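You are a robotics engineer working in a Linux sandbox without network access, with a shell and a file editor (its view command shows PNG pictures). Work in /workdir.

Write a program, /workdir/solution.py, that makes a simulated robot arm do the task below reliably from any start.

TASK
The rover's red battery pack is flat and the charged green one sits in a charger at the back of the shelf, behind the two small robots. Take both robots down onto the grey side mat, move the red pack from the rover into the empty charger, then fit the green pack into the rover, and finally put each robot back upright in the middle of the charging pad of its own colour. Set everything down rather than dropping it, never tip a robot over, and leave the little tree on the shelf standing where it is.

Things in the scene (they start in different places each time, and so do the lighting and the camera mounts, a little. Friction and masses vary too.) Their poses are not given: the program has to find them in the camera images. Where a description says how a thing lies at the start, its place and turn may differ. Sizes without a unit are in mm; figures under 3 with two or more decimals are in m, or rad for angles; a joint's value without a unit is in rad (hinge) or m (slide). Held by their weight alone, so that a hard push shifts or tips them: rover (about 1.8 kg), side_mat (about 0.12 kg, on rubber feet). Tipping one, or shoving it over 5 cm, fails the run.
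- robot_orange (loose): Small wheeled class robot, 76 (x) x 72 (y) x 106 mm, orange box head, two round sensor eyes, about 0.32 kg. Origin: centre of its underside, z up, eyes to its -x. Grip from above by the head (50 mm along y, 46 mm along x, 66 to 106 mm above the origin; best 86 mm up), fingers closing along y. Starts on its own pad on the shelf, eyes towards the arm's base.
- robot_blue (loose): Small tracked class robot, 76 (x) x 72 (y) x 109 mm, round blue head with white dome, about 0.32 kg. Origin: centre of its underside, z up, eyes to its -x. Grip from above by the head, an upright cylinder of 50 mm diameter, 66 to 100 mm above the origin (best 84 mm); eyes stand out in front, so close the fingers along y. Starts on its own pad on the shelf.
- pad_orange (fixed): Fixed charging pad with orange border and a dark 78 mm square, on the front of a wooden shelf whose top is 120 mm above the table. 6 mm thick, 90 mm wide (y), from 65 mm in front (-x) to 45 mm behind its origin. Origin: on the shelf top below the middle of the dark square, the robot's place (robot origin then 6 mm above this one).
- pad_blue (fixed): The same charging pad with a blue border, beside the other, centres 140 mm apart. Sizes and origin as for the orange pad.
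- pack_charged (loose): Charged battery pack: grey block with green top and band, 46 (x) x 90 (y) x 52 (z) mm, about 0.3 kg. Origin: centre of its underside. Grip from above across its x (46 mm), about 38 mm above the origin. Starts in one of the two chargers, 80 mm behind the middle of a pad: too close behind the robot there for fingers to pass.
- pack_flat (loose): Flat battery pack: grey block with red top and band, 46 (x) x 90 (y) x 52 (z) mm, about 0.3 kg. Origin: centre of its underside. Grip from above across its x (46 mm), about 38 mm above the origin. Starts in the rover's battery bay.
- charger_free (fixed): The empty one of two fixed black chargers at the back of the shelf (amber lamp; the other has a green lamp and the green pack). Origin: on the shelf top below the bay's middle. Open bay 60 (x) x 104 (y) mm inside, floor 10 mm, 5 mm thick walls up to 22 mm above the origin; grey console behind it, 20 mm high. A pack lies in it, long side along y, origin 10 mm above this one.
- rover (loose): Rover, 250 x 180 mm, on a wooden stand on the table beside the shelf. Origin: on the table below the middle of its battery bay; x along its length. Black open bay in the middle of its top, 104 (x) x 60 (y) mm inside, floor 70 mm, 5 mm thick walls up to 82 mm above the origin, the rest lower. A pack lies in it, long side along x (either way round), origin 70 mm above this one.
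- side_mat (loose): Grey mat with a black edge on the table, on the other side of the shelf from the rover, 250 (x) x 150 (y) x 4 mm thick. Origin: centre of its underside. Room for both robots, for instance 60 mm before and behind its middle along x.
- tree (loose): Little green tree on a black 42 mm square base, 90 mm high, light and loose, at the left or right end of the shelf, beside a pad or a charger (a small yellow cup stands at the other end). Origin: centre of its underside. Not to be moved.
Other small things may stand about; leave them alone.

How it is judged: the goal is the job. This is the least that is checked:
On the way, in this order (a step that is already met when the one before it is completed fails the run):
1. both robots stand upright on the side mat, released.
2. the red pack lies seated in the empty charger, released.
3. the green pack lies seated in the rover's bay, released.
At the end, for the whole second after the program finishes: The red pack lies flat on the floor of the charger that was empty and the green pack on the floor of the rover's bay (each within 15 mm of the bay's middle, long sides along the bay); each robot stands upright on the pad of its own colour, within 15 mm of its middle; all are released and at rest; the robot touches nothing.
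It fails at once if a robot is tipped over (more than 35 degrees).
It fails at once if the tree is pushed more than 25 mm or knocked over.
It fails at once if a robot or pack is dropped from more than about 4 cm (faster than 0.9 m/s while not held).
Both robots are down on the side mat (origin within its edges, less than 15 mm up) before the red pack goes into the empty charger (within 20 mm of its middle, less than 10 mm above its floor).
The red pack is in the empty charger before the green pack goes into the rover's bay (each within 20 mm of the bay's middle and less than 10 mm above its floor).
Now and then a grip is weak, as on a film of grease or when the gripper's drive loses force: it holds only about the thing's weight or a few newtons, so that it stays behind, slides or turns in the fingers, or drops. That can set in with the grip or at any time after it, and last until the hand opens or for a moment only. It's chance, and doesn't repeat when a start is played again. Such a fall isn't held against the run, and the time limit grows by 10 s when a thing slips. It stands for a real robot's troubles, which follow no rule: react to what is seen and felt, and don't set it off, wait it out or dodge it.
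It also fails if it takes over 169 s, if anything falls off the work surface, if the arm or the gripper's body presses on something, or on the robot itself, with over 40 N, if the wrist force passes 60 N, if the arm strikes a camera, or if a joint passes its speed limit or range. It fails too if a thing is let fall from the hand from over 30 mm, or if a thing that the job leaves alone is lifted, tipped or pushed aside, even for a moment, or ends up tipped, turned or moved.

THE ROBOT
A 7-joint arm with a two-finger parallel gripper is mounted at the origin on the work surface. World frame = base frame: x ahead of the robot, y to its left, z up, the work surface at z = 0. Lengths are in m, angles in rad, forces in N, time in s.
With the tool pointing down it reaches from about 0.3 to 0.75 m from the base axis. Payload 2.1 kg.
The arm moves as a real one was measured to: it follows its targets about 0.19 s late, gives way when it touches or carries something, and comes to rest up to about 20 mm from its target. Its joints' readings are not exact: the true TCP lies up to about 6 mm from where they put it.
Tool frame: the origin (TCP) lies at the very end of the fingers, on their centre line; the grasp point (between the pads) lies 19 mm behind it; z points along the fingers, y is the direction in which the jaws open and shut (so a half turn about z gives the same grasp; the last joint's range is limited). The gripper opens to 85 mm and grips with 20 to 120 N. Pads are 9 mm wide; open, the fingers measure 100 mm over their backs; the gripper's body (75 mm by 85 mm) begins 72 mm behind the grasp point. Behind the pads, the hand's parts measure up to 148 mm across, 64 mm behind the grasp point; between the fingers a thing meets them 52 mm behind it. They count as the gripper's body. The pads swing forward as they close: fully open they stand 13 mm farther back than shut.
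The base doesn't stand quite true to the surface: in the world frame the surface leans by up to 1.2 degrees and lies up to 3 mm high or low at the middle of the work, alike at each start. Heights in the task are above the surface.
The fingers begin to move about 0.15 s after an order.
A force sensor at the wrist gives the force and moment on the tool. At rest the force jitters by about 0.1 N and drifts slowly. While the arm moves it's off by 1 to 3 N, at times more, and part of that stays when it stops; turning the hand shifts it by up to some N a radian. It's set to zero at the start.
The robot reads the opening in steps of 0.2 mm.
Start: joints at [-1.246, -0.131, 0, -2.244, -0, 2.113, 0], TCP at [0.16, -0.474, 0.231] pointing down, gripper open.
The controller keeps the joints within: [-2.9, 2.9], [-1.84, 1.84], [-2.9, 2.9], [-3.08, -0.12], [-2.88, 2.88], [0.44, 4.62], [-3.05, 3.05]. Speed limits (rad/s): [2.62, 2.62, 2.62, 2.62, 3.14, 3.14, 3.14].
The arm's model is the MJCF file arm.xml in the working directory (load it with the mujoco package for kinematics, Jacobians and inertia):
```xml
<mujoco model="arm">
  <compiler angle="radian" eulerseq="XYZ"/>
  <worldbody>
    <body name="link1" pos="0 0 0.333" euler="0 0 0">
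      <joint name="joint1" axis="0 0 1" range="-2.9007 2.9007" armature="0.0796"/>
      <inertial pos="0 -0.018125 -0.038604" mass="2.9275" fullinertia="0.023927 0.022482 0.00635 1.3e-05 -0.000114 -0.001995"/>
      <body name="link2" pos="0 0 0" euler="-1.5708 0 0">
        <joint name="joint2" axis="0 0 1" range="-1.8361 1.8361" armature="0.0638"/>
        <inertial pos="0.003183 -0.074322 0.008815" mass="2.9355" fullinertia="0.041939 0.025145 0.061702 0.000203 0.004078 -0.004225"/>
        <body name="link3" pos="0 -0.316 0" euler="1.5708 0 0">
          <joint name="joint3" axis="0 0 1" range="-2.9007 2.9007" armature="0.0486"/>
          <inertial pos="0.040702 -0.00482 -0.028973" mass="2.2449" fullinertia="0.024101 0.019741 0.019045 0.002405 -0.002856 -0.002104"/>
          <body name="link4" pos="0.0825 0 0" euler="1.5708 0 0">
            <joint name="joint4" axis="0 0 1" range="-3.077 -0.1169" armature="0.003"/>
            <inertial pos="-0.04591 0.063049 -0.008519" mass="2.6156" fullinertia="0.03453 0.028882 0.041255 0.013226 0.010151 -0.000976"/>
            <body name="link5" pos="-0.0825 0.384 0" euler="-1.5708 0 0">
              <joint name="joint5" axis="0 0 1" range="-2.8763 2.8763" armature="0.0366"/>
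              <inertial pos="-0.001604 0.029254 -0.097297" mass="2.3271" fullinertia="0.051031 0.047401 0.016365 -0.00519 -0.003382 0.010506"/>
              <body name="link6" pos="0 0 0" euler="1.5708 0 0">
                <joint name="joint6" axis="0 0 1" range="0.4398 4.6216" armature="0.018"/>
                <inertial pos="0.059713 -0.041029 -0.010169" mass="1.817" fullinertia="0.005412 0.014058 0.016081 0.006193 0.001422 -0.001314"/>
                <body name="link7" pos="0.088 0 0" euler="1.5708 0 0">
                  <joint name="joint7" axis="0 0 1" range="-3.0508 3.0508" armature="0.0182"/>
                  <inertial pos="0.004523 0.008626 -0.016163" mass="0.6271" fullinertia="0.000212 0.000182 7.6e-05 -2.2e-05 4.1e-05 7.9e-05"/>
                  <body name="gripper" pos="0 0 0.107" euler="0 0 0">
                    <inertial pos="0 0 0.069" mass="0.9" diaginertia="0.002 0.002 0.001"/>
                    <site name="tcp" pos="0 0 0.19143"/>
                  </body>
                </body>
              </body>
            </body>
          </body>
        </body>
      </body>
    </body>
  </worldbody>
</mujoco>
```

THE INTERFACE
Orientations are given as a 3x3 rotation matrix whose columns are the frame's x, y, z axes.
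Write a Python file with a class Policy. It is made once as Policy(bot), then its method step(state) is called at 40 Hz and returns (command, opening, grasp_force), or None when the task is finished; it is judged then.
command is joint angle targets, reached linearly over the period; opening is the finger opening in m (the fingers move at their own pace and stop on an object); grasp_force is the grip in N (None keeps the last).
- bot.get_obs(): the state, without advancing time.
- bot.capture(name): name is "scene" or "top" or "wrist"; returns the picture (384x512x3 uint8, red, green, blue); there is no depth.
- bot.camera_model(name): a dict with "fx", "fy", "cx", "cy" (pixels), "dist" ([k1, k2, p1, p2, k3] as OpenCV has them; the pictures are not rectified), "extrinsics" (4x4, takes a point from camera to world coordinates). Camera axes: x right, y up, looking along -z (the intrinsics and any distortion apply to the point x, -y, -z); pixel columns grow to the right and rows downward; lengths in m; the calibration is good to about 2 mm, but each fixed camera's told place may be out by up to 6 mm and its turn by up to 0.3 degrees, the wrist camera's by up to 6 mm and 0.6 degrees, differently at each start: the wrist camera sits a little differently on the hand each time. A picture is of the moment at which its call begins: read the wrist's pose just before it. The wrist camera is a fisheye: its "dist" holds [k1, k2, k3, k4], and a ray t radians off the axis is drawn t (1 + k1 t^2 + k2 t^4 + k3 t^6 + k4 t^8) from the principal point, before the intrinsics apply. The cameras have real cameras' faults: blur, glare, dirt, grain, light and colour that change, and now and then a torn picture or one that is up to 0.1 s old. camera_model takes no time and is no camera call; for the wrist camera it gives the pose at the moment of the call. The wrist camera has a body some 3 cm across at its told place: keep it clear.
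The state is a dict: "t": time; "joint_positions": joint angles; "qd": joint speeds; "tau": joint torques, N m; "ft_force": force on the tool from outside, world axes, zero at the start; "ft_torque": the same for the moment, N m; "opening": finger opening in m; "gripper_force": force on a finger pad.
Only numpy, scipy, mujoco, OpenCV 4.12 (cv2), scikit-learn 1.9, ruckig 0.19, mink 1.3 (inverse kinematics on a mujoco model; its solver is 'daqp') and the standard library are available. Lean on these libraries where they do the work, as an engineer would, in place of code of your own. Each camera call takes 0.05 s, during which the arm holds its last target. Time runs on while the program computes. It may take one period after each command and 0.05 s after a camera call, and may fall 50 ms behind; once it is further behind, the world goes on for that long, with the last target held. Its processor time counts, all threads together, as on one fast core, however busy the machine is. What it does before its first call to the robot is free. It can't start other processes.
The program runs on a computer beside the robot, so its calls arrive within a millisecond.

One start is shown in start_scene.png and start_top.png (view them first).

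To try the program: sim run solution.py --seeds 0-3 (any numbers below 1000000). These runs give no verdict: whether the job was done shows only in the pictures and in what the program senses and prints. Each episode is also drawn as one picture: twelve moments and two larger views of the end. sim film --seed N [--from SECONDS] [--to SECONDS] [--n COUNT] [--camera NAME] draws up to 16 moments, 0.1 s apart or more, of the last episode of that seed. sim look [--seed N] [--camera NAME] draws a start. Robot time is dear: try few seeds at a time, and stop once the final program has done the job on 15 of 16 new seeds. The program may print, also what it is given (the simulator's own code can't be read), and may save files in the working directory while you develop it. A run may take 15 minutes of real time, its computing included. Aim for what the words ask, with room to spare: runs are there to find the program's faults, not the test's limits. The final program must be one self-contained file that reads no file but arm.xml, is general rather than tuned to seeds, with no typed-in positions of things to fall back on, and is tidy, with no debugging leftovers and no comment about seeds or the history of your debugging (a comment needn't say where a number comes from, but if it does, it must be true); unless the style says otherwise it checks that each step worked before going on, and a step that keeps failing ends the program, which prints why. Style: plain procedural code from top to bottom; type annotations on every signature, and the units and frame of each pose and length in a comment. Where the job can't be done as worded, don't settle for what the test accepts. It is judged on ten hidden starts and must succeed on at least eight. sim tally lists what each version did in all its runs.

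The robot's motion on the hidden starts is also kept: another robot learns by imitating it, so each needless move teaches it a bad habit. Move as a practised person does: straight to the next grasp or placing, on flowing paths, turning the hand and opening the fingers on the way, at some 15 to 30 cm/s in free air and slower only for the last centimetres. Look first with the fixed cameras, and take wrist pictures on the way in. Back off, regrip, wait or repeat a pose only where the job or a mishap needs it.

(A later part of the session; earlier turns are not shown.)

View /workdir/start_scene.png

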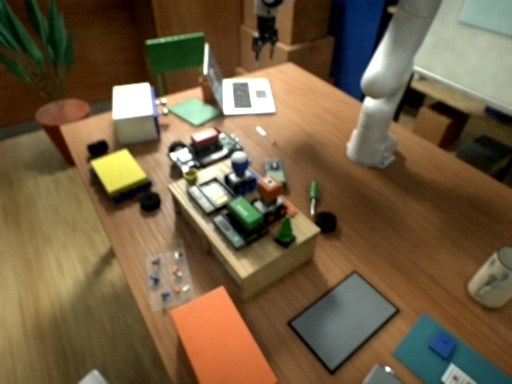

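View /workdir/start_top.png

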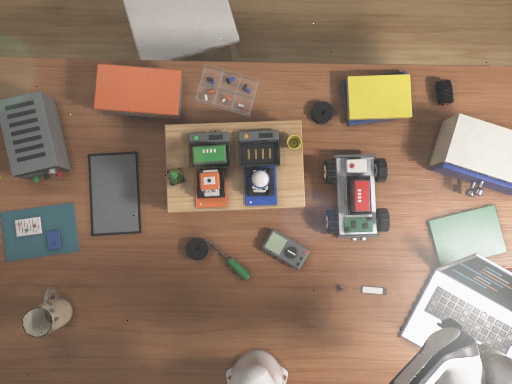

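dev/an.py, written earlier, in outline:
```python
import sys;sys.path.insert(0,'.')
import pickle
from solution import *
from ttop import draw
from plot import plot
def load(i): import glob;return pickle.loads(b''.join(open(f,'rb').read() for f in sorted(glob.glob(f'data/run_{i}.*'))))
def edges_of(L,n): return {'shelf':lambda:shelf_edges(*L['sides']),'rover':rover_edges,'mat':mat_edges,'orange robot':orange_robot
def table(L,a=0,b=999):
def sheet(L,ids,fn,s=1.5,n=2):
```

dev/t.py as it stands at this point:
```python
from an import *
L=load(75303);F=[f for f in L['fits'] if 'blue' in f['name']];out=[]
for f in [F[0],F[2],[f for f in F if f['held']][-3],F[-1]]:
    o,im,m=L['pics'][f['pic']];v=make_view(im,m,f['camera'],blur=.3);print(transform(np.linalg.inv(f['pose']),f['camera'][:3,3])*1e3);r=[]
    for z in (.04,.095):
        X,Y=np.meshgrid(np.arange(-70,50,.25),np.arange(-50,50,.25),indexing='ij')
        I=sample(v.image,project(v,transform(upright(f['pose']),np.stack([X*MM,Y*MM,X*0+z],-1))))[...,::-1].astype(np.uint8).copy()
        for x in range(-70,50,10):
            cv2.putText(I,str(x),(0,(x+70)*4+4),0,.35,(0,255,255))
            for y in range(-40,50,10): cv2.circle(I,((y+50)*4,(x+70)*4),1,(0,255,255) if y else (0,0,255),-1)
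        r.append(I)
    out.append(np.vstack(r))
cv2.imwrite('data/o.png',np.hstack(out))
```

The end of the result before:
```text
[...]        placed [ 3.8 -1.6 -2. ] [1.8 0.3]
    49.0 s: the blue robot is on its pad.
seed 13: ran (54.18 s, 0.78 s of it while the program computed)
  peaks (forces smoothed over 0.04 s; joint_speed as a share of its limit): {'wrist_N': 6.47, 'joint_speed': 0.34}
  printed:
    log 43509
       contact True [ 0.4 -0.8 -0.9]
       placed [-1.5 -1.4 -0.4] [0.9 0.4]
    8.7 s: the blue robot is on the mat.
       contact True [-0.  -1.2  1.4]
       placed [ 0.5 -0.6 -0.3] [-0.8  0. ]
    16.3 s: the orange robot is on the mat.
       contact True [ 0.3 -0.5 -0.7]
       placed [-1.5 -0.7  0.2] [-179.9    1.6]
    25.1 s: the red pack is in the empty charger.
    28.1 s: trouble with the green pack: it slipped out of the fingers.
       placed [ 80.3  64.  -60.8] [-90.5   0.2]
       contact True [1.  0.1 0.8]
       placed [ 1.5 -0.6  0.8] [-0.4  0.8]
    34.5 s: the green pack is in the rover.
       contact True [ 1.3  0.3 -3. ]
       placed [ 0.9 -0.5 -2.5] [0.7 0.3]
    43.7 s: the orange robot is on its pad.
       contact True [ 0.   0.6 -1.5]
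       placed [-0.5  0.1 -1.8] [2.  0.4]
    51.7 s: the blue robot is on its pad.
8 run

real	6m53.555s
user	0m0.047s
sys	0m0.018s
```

```bash
cd /workdir; python dev/an.py 25520 4 9; cp data/o.png data/o2.png; python dev/an.py 25520 47 49.5;  python dev/an.py 18371 35 38; python dev/an.py 43509 27 30;  python dev/an.py 88174 36 42; python dev/an.py 97770 >/dev/null; cat > dev/t.py <<'E'
from an import *
import glob
for f in sorted(glob.glob('data/run_*.0')):
    L=load(f[9:14]);sc={}
    for x in L['fits']: sc.setdefault(x['name'][:3]+'H'*x['held'],[]).append(x['score'])
    print(f[9:14],{k:'%.2f/%.2f'%(np.min(v),np.median(v)) for k,v in sc.items()})
    print('   low grip',[(round(s[0]['t'],2),round(s[0]['gripper_force'])) for s in L['steps'] if s[3] and s[0]['gripper_force']<50][:14])
E
python dev/t.py
```

View /workdir/data/o.png

View /workdir/data/o2.png

```text
 12  4.75 v0.03 orangeH 0.84 [  1.2   0.4 -68.6] [ 0.1  0.  -0.3]
 13  4.92 v0.02 orangeH 0.82 [  1.2   0.4 -68.8] [ 0.1 -0.  -0.6]
 14  5.10 v0.31 orangeH 0.82 [  1.3   0.4 -69.8] [0.2 0.  0.2]
 15  5.28 v0.53 orangeH 0.67 [  -1.7   -0.1 -105.7] [-0.   0.   2.5]
 16  6.65 v0.00 shelf   0.84 [560.   10.  118.7] [0.4 0.9 2.2]
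 16  6.65 v0.00 orange  0.88 [569.9 -52.5 124.9] [0.1 0.1 3.1]
 17  6.70 v0.00 shelf   0.84 [560.   10.  118.8] [0.4 0.8 2.2]
 17  6.70 v0.00 orange  0.88 [570.7 -52.  122.9] [0.1 0.  2.4]
 18  6.88 v0.00 shelf   0.84 [560.   10.  118.7] [0.4 0.9 2.2]
 18  6.88 v0.00 orange  0.88 [570.2 -52.2 124.4] [0.  0.  2.7]
 19  7.05 v0.06 shelf   0.84 [560.1  10.1 118.6] [0.4 0.9 2.2]
 19  7.05 v0.06 orange  0.88 [570.1 -52.3 124.4] [0.  0.1 2.2]
 20  8.20 v0.03 orangeH 0.82 [  1.    0.6 -68.8] [ 0.2 -0.1  0.3]
 21  8.38 v0.01 orangeH 0.81 [  1.    0.7 -68.9] [ 0.2 -0.1  0.4]
 22  8.55 v0.31 orangeH 0.82 [  1.4   0.7 -69.3] [ 0.1 -0.   0. ]
 23  8.72 v0.53 orangeH 0.82 [  1.6   0.7 -69.4] [ 0.  -0.   0.2]
 24  8.90 v0.46 orangeH 0.79 [  1.1   0.7 -69.1] [ 0.2 -0.1  0.5]
134 47.75 v0.01 orangeH 0.80 [  1.    0.2 -69.6] [0.2 0.  0.2]
135 47.92 v0.01 orangeH 0.78 [  1.    0.3 -69.5] [ 0.2 -0.   0.2]
136 48.10 v0.26 orangeH 0.75 [  0.1   0.2 -80.8] [ 0.1 -0.1 -0.5]
103 35.97 v0.01 blue rH 0.69 [  2.7   0.4 -66.1] [-0.3 -0.1 -1.5]
104 36.14 v0.02 blue rH 0.72 [  2.9   0.3 -66.3] [-0.4 -0.  -1.6]
105 36.32 v0.30 blue rH 0.70 [  2.8   0.4 -76. ] [-0.3 -0.1 -1.9]
 81 27.43 v0.01 green H 0.84 [  0.6  -0.3 -19.7] [-1.3  0.5  0.2]
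 82 27.61 v0.01 green H 0.84 [  0.8  -0.2 -19.9] [-1.4  0.3  0.1]
 83 27.78 v0.26 green H 0.84 [  0.8  -0.5 -19.7] [-1.5  0.6  0. ]
 84 27.96 v0.48 green H 0.84 [  0.4  -0.4 -27.1] [-1.3  0.5  0. ]
 85 29.16 v0.01 shelf   0.84 [564.1   0.1 119.9] [ 0.   1.  -2.5]
 85 29.16 v0.01 green   0.89 [647.1  61.6 128.2] [  0.    0.  -92.8]
 86 29.21 v0.00 shelf   0.84 [564.1   0.1 119.5] [ 0.   0.8 -2.5]
 86 29.21 v0.00 green   0.89 [647.2  60.7 127.8] [ -0.1   0.8 -93. ]
 87 29.38 v0.01 shelf   0.84 [564.    0.2 119.5] [-0.   0.8 -2.6]
 87 29.38 v0.01 green   0.89 [647.1  61.6 128.2] [  0.    0.1 -92.9]
 88 29.56 v0.04 shelf   0.83 [564.2   0.1 119.6] [ 0.1  0.9 -2.5]
 88 29.56 v0.04 green   0.89 [647.1  61.5 128. ] [  0.    0.  -92.9]
 89 29.73 v0.08 shelf   0.84 [564.1   0.3 119.7] [ 0.1  0.9 -2.4]
 89 29.73 v0.08 green   0.89 [647.   61.6 127.8] [  0.    0.  -92.8]
104 36.54 v0.02 orangeH 0.85 [ -2.4   0.2 -67.1] [0.2 0.1 0.3]
105 36.72 v0.02 orangeH 0.86 [ -2.8  -0.1 -66.5] [0.2 0.1 0.1]
106 36.89 v0.28 orangeH 0.86 [ -2.5   0.2 -67. ] [0.2 0.  0.2]
107 37.07 v0.49 orangeH 0.84 [ -2.2   0.3 -66.9] [ 0.  -0.   0.1]
108 37.24 v0.50 orangeH 0.84 [ -2.9   0.1 -66.3] [0.2 0.1 0.2]
109 37.42 v0.49 orangeH 0.82 [ -3.    0.2 -66.3] [0.2 0.  0.4]
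110 37.59 v0.51 orangeH 0.83 [ -2.6   0.4 -66.7] [ 0.2 -0.   0.3]
111 37.77 v0.48 orangeH 0.80 [ -2.9   0.3 -66.1] [ 0.1 -0.1  0.3]
112 37.94 v0.21 orangeH 0.79 [ -2.9   0.2 -66.5] [0.2 0.  0.7]
113 38.12 v0.43 orangeH 0.83 [ -2.6   0.3 -66.8] [ 0.2 -0.   0.7]
114 38.29 v0.59 orangeH 0.81 [ -2.6   0.5 -66.4] [ 0.1 -0.1  0.7]
115 38.47 v0.47 orangeH 0.83 [ -2.7   0.3 -66.3] [ 0.1 -0.1  0.6]
116 38.64 v0.47 orangeH 0.83 [ -2.8   0.3 -66.5] [ 0.2 -0.   0.6]
117 38.82 v0.51 orangeH 0.84 [ -2.8   0.2 -66.4] [ 0.2 -0.   0.8]
118 38.99 v0.53 orangeH 0.75 [ -2.4   0.4 -66.5] [ 0.  -0.1  0.7]
118 38.99 v0.53 shelf   0.58 [475.2 119.  123.1] [ 0.2  0.1 -3.1]
119 39.17 v0.55 orangeH 0.81 [ -2.4   0.4 -67. ] [ 0.2 -0.   0.9]
119 39.17 v0.55 shelf   0.72 [474.8 120.1 124. ] [ 0.1  0.1 -3.3]
120 39.34 v0.48 orangeH 0.81 [ -2.7   0.4 -66.8] [ 0.3 -0.   0.7]
120 39.34 v0.48 shelf   0.68 [474.2 120.7 124.9] [ 0.1  0.  -3.1]
121 39.52 v0.36 orangeH 0.83 [ -2.8   0.4 -66.6] [ 0.2 -0.   0.5]
121 39.52 v0.36 shelf   0.78 [474.3 121.9 120.2] [ 0.   0.6 -3.1]
122 41.29 v0.00 shelf   0.85 [473.6 122.6 119.3] [ 0.2  0.7 -3. ]
122 41.29 v0.00 orange  0.85 [472.   51.6 124.9] [ 0.1  0.2 -2.4]
00956 {'she': '0.67/0.78', 'ora': '0.00/0.78', 'oraH': '0.76/0.79', 'mat': '0.71/0.85', 'blu': '0.66/0.74', 'bluH': '0.65/0.79', 'rov': '0.66/0.77', 'red': '0.78/0.83', 'redH': '0.84/0.86', 'gre': '0.71/0.83', 'greH': '0.84/0.85'}
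   low grip []
18371 {'she': '0.66/0.78', 'ora': '0.00/0.80', 'oraH': '0.73/0.80', 'mat': '0.78/0.86', 'blu': '0.61/0.74', 'bluH': '0.69/0.76', 'rov': '0.46/0.72', 'red': '0.78/0.82', 'redH': '0.86/0.87', 'gre': '0.72/0.84', 'greH': '0.85/0.86'}
   low grip [(36.19, 17), (36.22, 15), (36.24, 14), (36.27, 13), (36.29, 12), (36.37, 9), (36.39, 7), (36.42, 5), (36.44, 3), (36.47, 0), (40.09, 47), (40.12, 34), (40.14, 30)]
25520 {'she': '0.61/0.74', 'ora': '0.00/0.86', 'oraH': '0.67/0.77', 'mat': '0.28/0.86', 'blu': '0.61/0.72', 'bluH': '0.66/0.75', 'rov': '0.50/0.69', 'red': '0.74/0.81', 'redH': '0.83/0.85', 'gre': '0.70/0.84', 'greH': '0.82/0.83'}
   low grip [(5.05, 48), (5.08, 44), (5.15, 39), (5.17, 36), (5.2, 32), (5.22, 27), (5.25, 20), (5.33, 0), (47.98, 14), (48.0, 13), (48.02, 12), (48.05, 11), (48.08, 11), (48.15, 8)]
30902 {'she': '0.54/0.71', 'blu': '0.67/0.70', 'bluH': '0.69/0.74', 'mat': '0.78/0.87', 'ora': '0.60/0.71', 'oraH': '0.74/0.80', 'rov': '0.61/0.73', 'red': '0.72/0.82', 'redH': '0.85/0.86', 'gre': '0.66/0.78', 'greH': '0.84/0.86'}
   low grip []
43509 {'she': '0.55/0.77', 'blu': '0.68/0.76', 'bluH': '0.74/0.80', 'mat': '0.72/0.85', 'ora': '0.76/0.81', 'oraH': '0.74/0.83', 'rov': '0.64/0.79', 'red': '0.76/0.84', 'redH': '0.84/0.85', 'gre': '0.70/0.87', 'greH': '0.84/0.85'}
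   low grip [(12.53, 16), (27.88, 35), (27.91, 33), (27.93, 30), (28.01, 18), (28.03, 6), (28.06, 0)]
55839 {'she': '0.58/0.71', 'ora': '0.69/0.73', 'oraH': '0.69/0.80', 'mat': '0.79/0.85', 'blu': '0.60/0.67', 'bluH': '0.55/0.72', 'rov': '0.43/0.64', 'red': '0.58/0.81', 'redH': '0.75/0.84', 'gre': '0.64/0.82', 'greH': '0.82/0.84'}
   low grip []
88174 {'she': '0.58/0.78', 'blu': '0.69/0.76', 'bluH': '0.77/0.85', 'mat': '0.74/0.84', 'ora': '0.73/0.82', 'oraH': '0.75/0.82', 'rov': '0.58/0.70', 'red': '0.75/0.82', 'redH': '0.84/0.86', 'gre': '0.68/0.86', 'greH': '0.80/0.82'}
   low grip [(45.19, 23), (45.22, 19)]
97770 {'she': '0.62/0.77', 'ora': '0.00/0.74', 'oraH': '0.79/0.82', 'mat': '0.75/0.84', 'blu': '0.53/0.73', 'bluH': '0.62/0.75', 'rov': '0.41/0.71', 'red': '0.79/0.82', 'redH': '0.84/0.86', 'gre': '0.71/0.82', 'greH': '0.84/0.85'}
   low grip []
```

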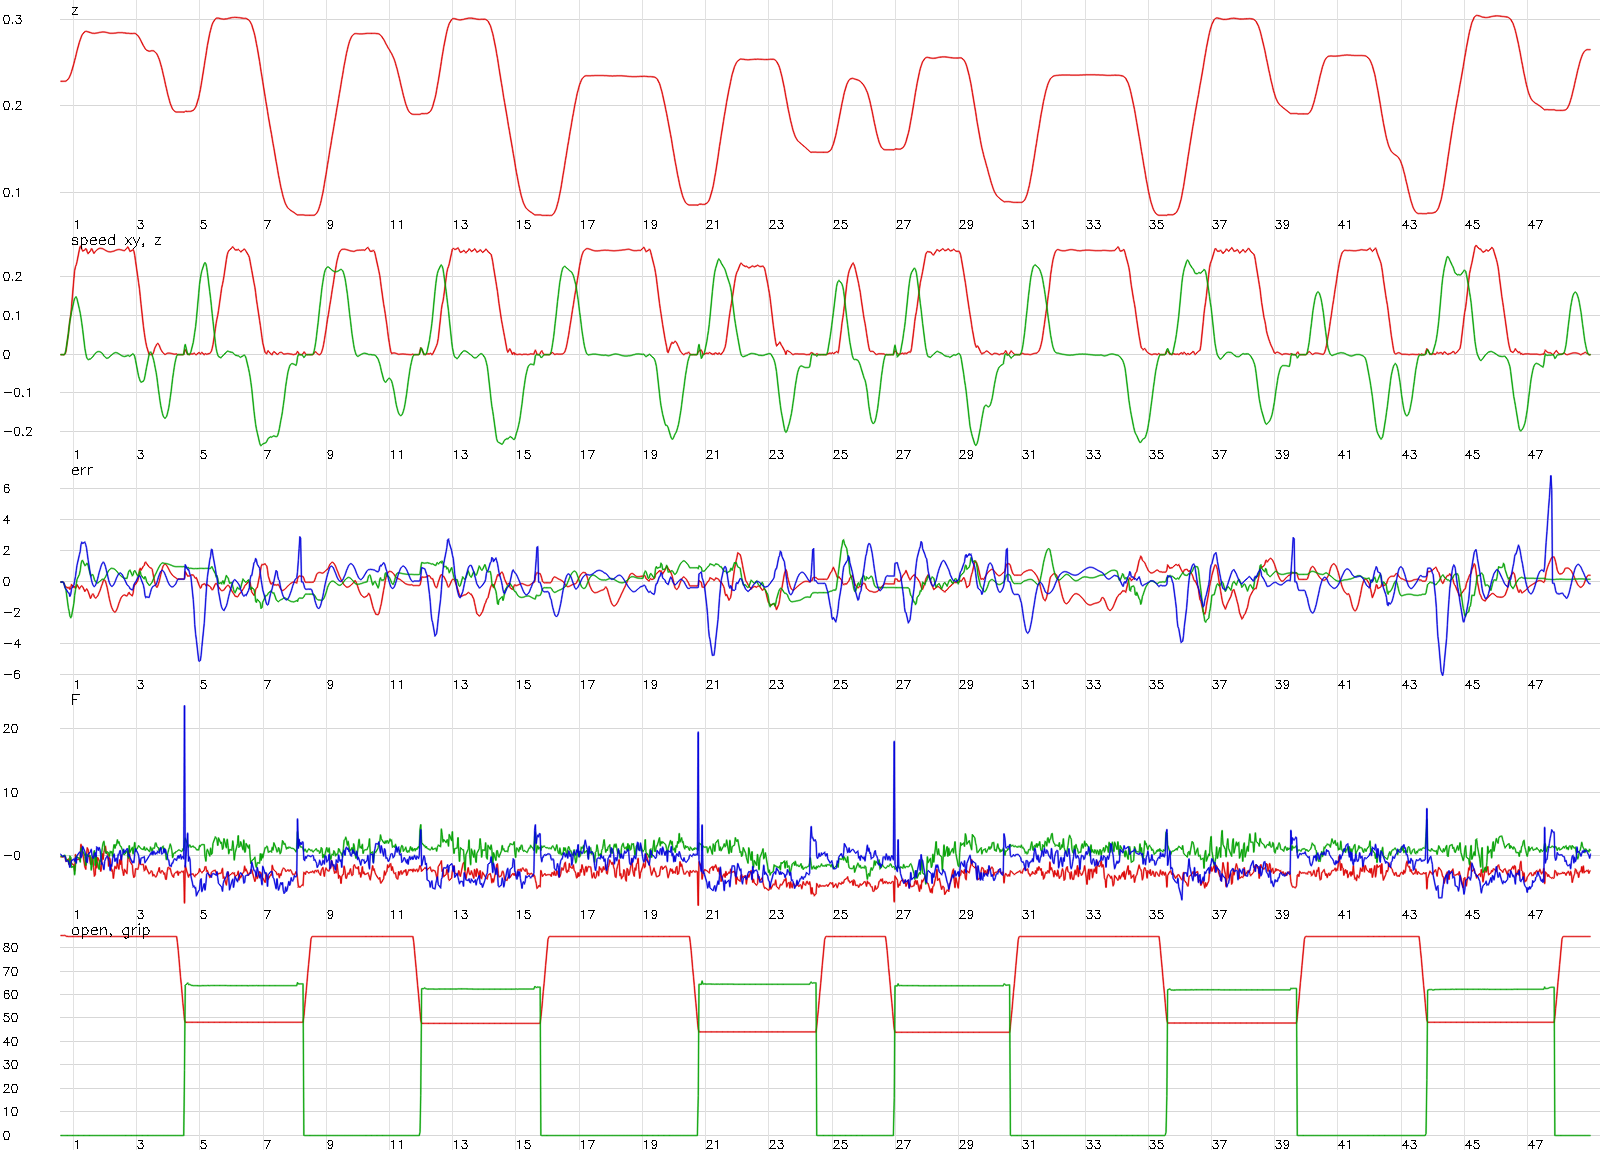

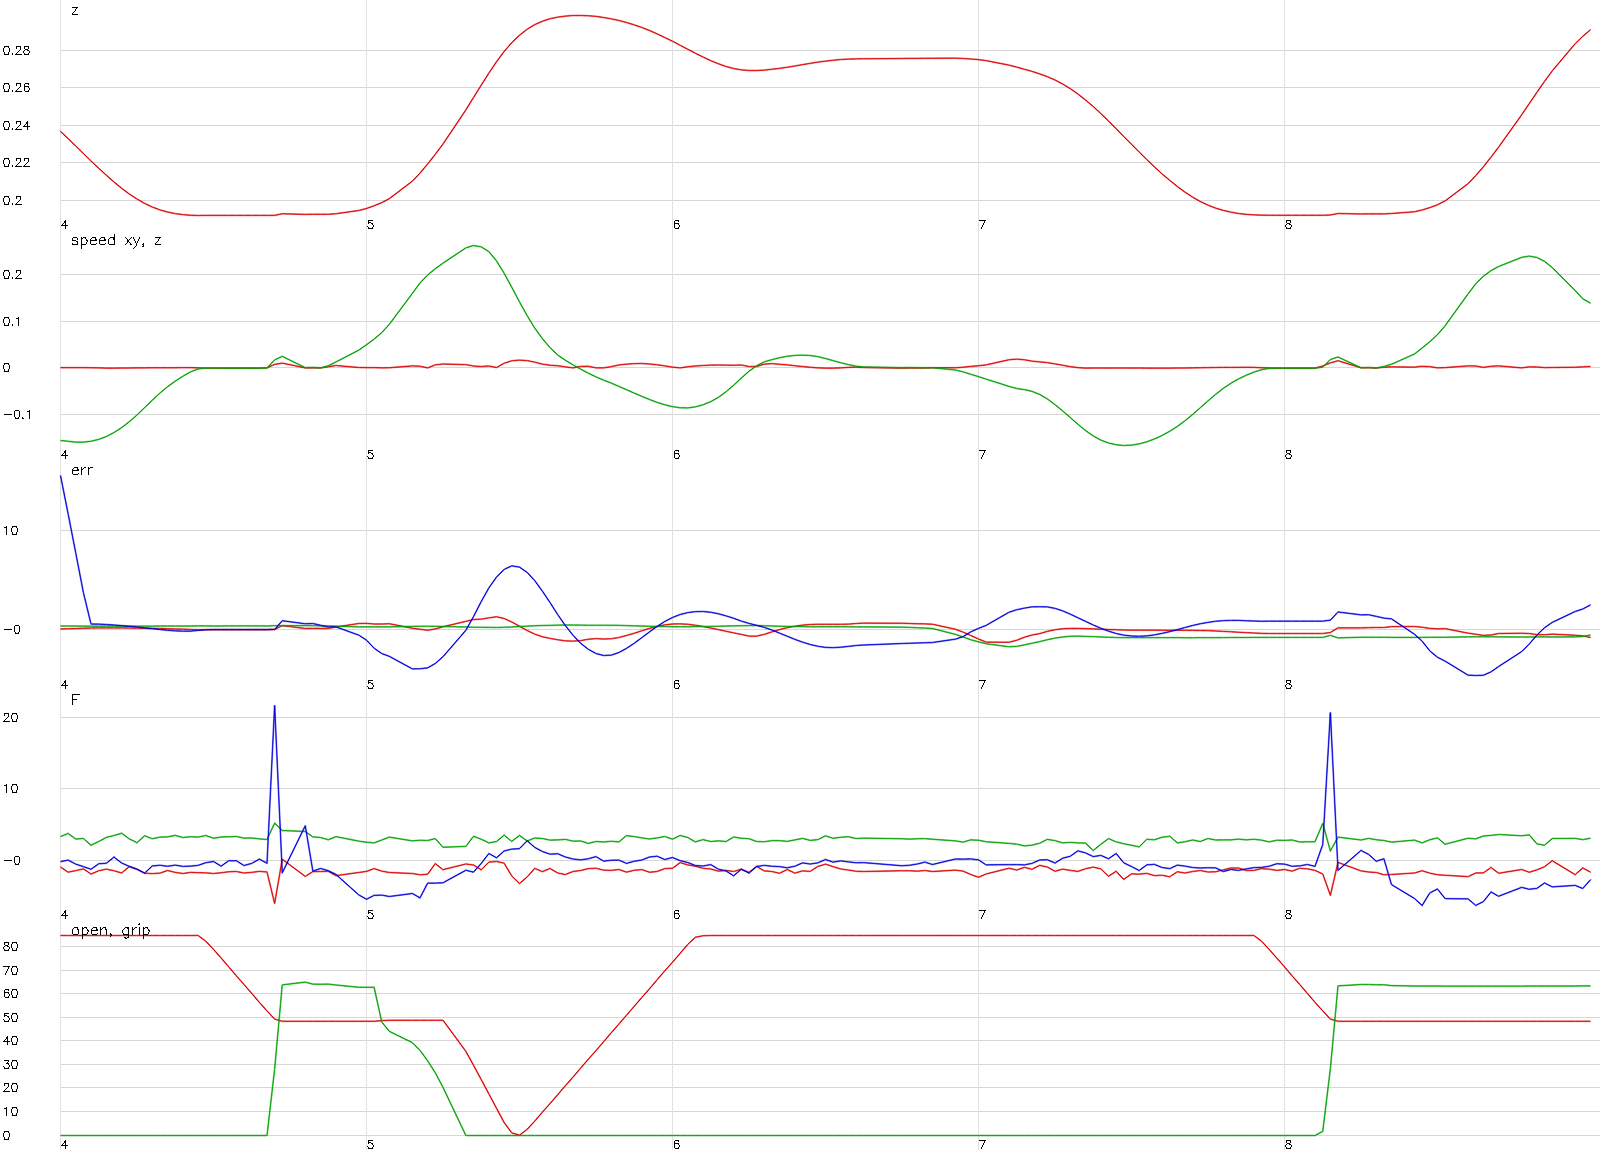

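```bash
cd /workdir; cat > dev/t.py <<'E'
from an import *
import glob
head=[circle(0,0,101,22,LIGHT,32),circle(0,0,100,24.6,BLUE,16)]
V={'now':blue_robot_edges(),'front':np.vstack(head+[rectangle((-33,33),(-17,17),38,LIGHT,gap=2,sides='fb')]),'frontw':np.vstack(head+[rectangle((-32,32),(-17,17),42,LIGHT,20,gap=2,sides='fb')])}
out=[]
for f in sorted(glob.glob('data/run_*.0')):
    L=load(f[9:14]);F=[x for x in L['fits'] if 'blue' in x['name']];h=[i for i,x in enumerate(F) if x['held']][0];e=[i for i,x in enumerate(F) if i>h and not x['held']][0]
    sh=[x for x in L['fits'] if x['name']=='shelf' and x['pic']==F[h-1]['pic']][0];s=''
    for k,E in V.items():
        r=[]
        for x in (F[h-1],F[h],F[e-1],F[e]):
            o,im,m=L['pics'][x['pic']];v=make_view(im,m,x['camera'],325);p,sc=fit(v,E,x['pose'],x['spread'],x['solids']);p,sc=fit(v,E,p,x['spread'],x['solids'])
            r.append(np.degrees(yaw_of(p)-yaw_of(sh['pose'] if len(r)<2 else x['tool'])))
        s+=f' {k} {np.array(r)}'
    print(s)
    x=F[h];o,im,m=L['pics'][x['pic']];big=cv2.resize(im[120:330,200:400,::-1],None,fx=2,fy=2,interpolation=cv2.INTER_CUBIC);draw(big,make_view(im,m,x['camera'],325),V['now'],x['pose'],2,[200,120],solids=x['solids']);out.append(big)
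cv2.imwrite('data/o.png',np.vstack([np.hstack(out[:4]),np.hstack(out[4:8])]))
E
python dev/t.py
```

View /workdir/data/o.png

```text
 now [-4.5  3.9  7.7 11.4] front [-6.4  1.9  7.   7.3] frontw [2.2 3.2 7.7 7.5]
 now [-5.  -3.7  3.4  5.6] front [-4.3 -4.3  2.   1. ] frontw [-4.1 -3.7  2.5  1.8]
 now [-0.5  0.9  3.   6.1] front [-1.2 -0.3  2.4  2.1] frontw [0.4 0.3 3.2 2.9]
 now [-3.4 -3.5 -0.5  1.2] front [-5.4 -3.9 -1.5  0.5] frontw [-3.  -2.9 -0.8 -1.2]
 now [5.3 6.7 0.  1.2] front [ 2.2  4.1 -3.2 -2.2] frontw [ 2.5  2.  -3.2 -3.7]
 now [ 3.  -0.9 -2.7 -0.8] front [ 0.9 -4.5  1.  -3.8] frontw [-0.1 -0.6 -2.8 -4.1]
 now [ 5.4  4.3 -1.   0.4] front [ 2.1  1.3 -5.  -3.4] frontw [ 2.5  2.4 -2.4 -2.1]
 now [-4.1 -4.3 -0.8  2.9] front [-4.6 -4.4 -2.5  8.9] frontw [-4.2 -3.9 -0.8 -0.8]
```

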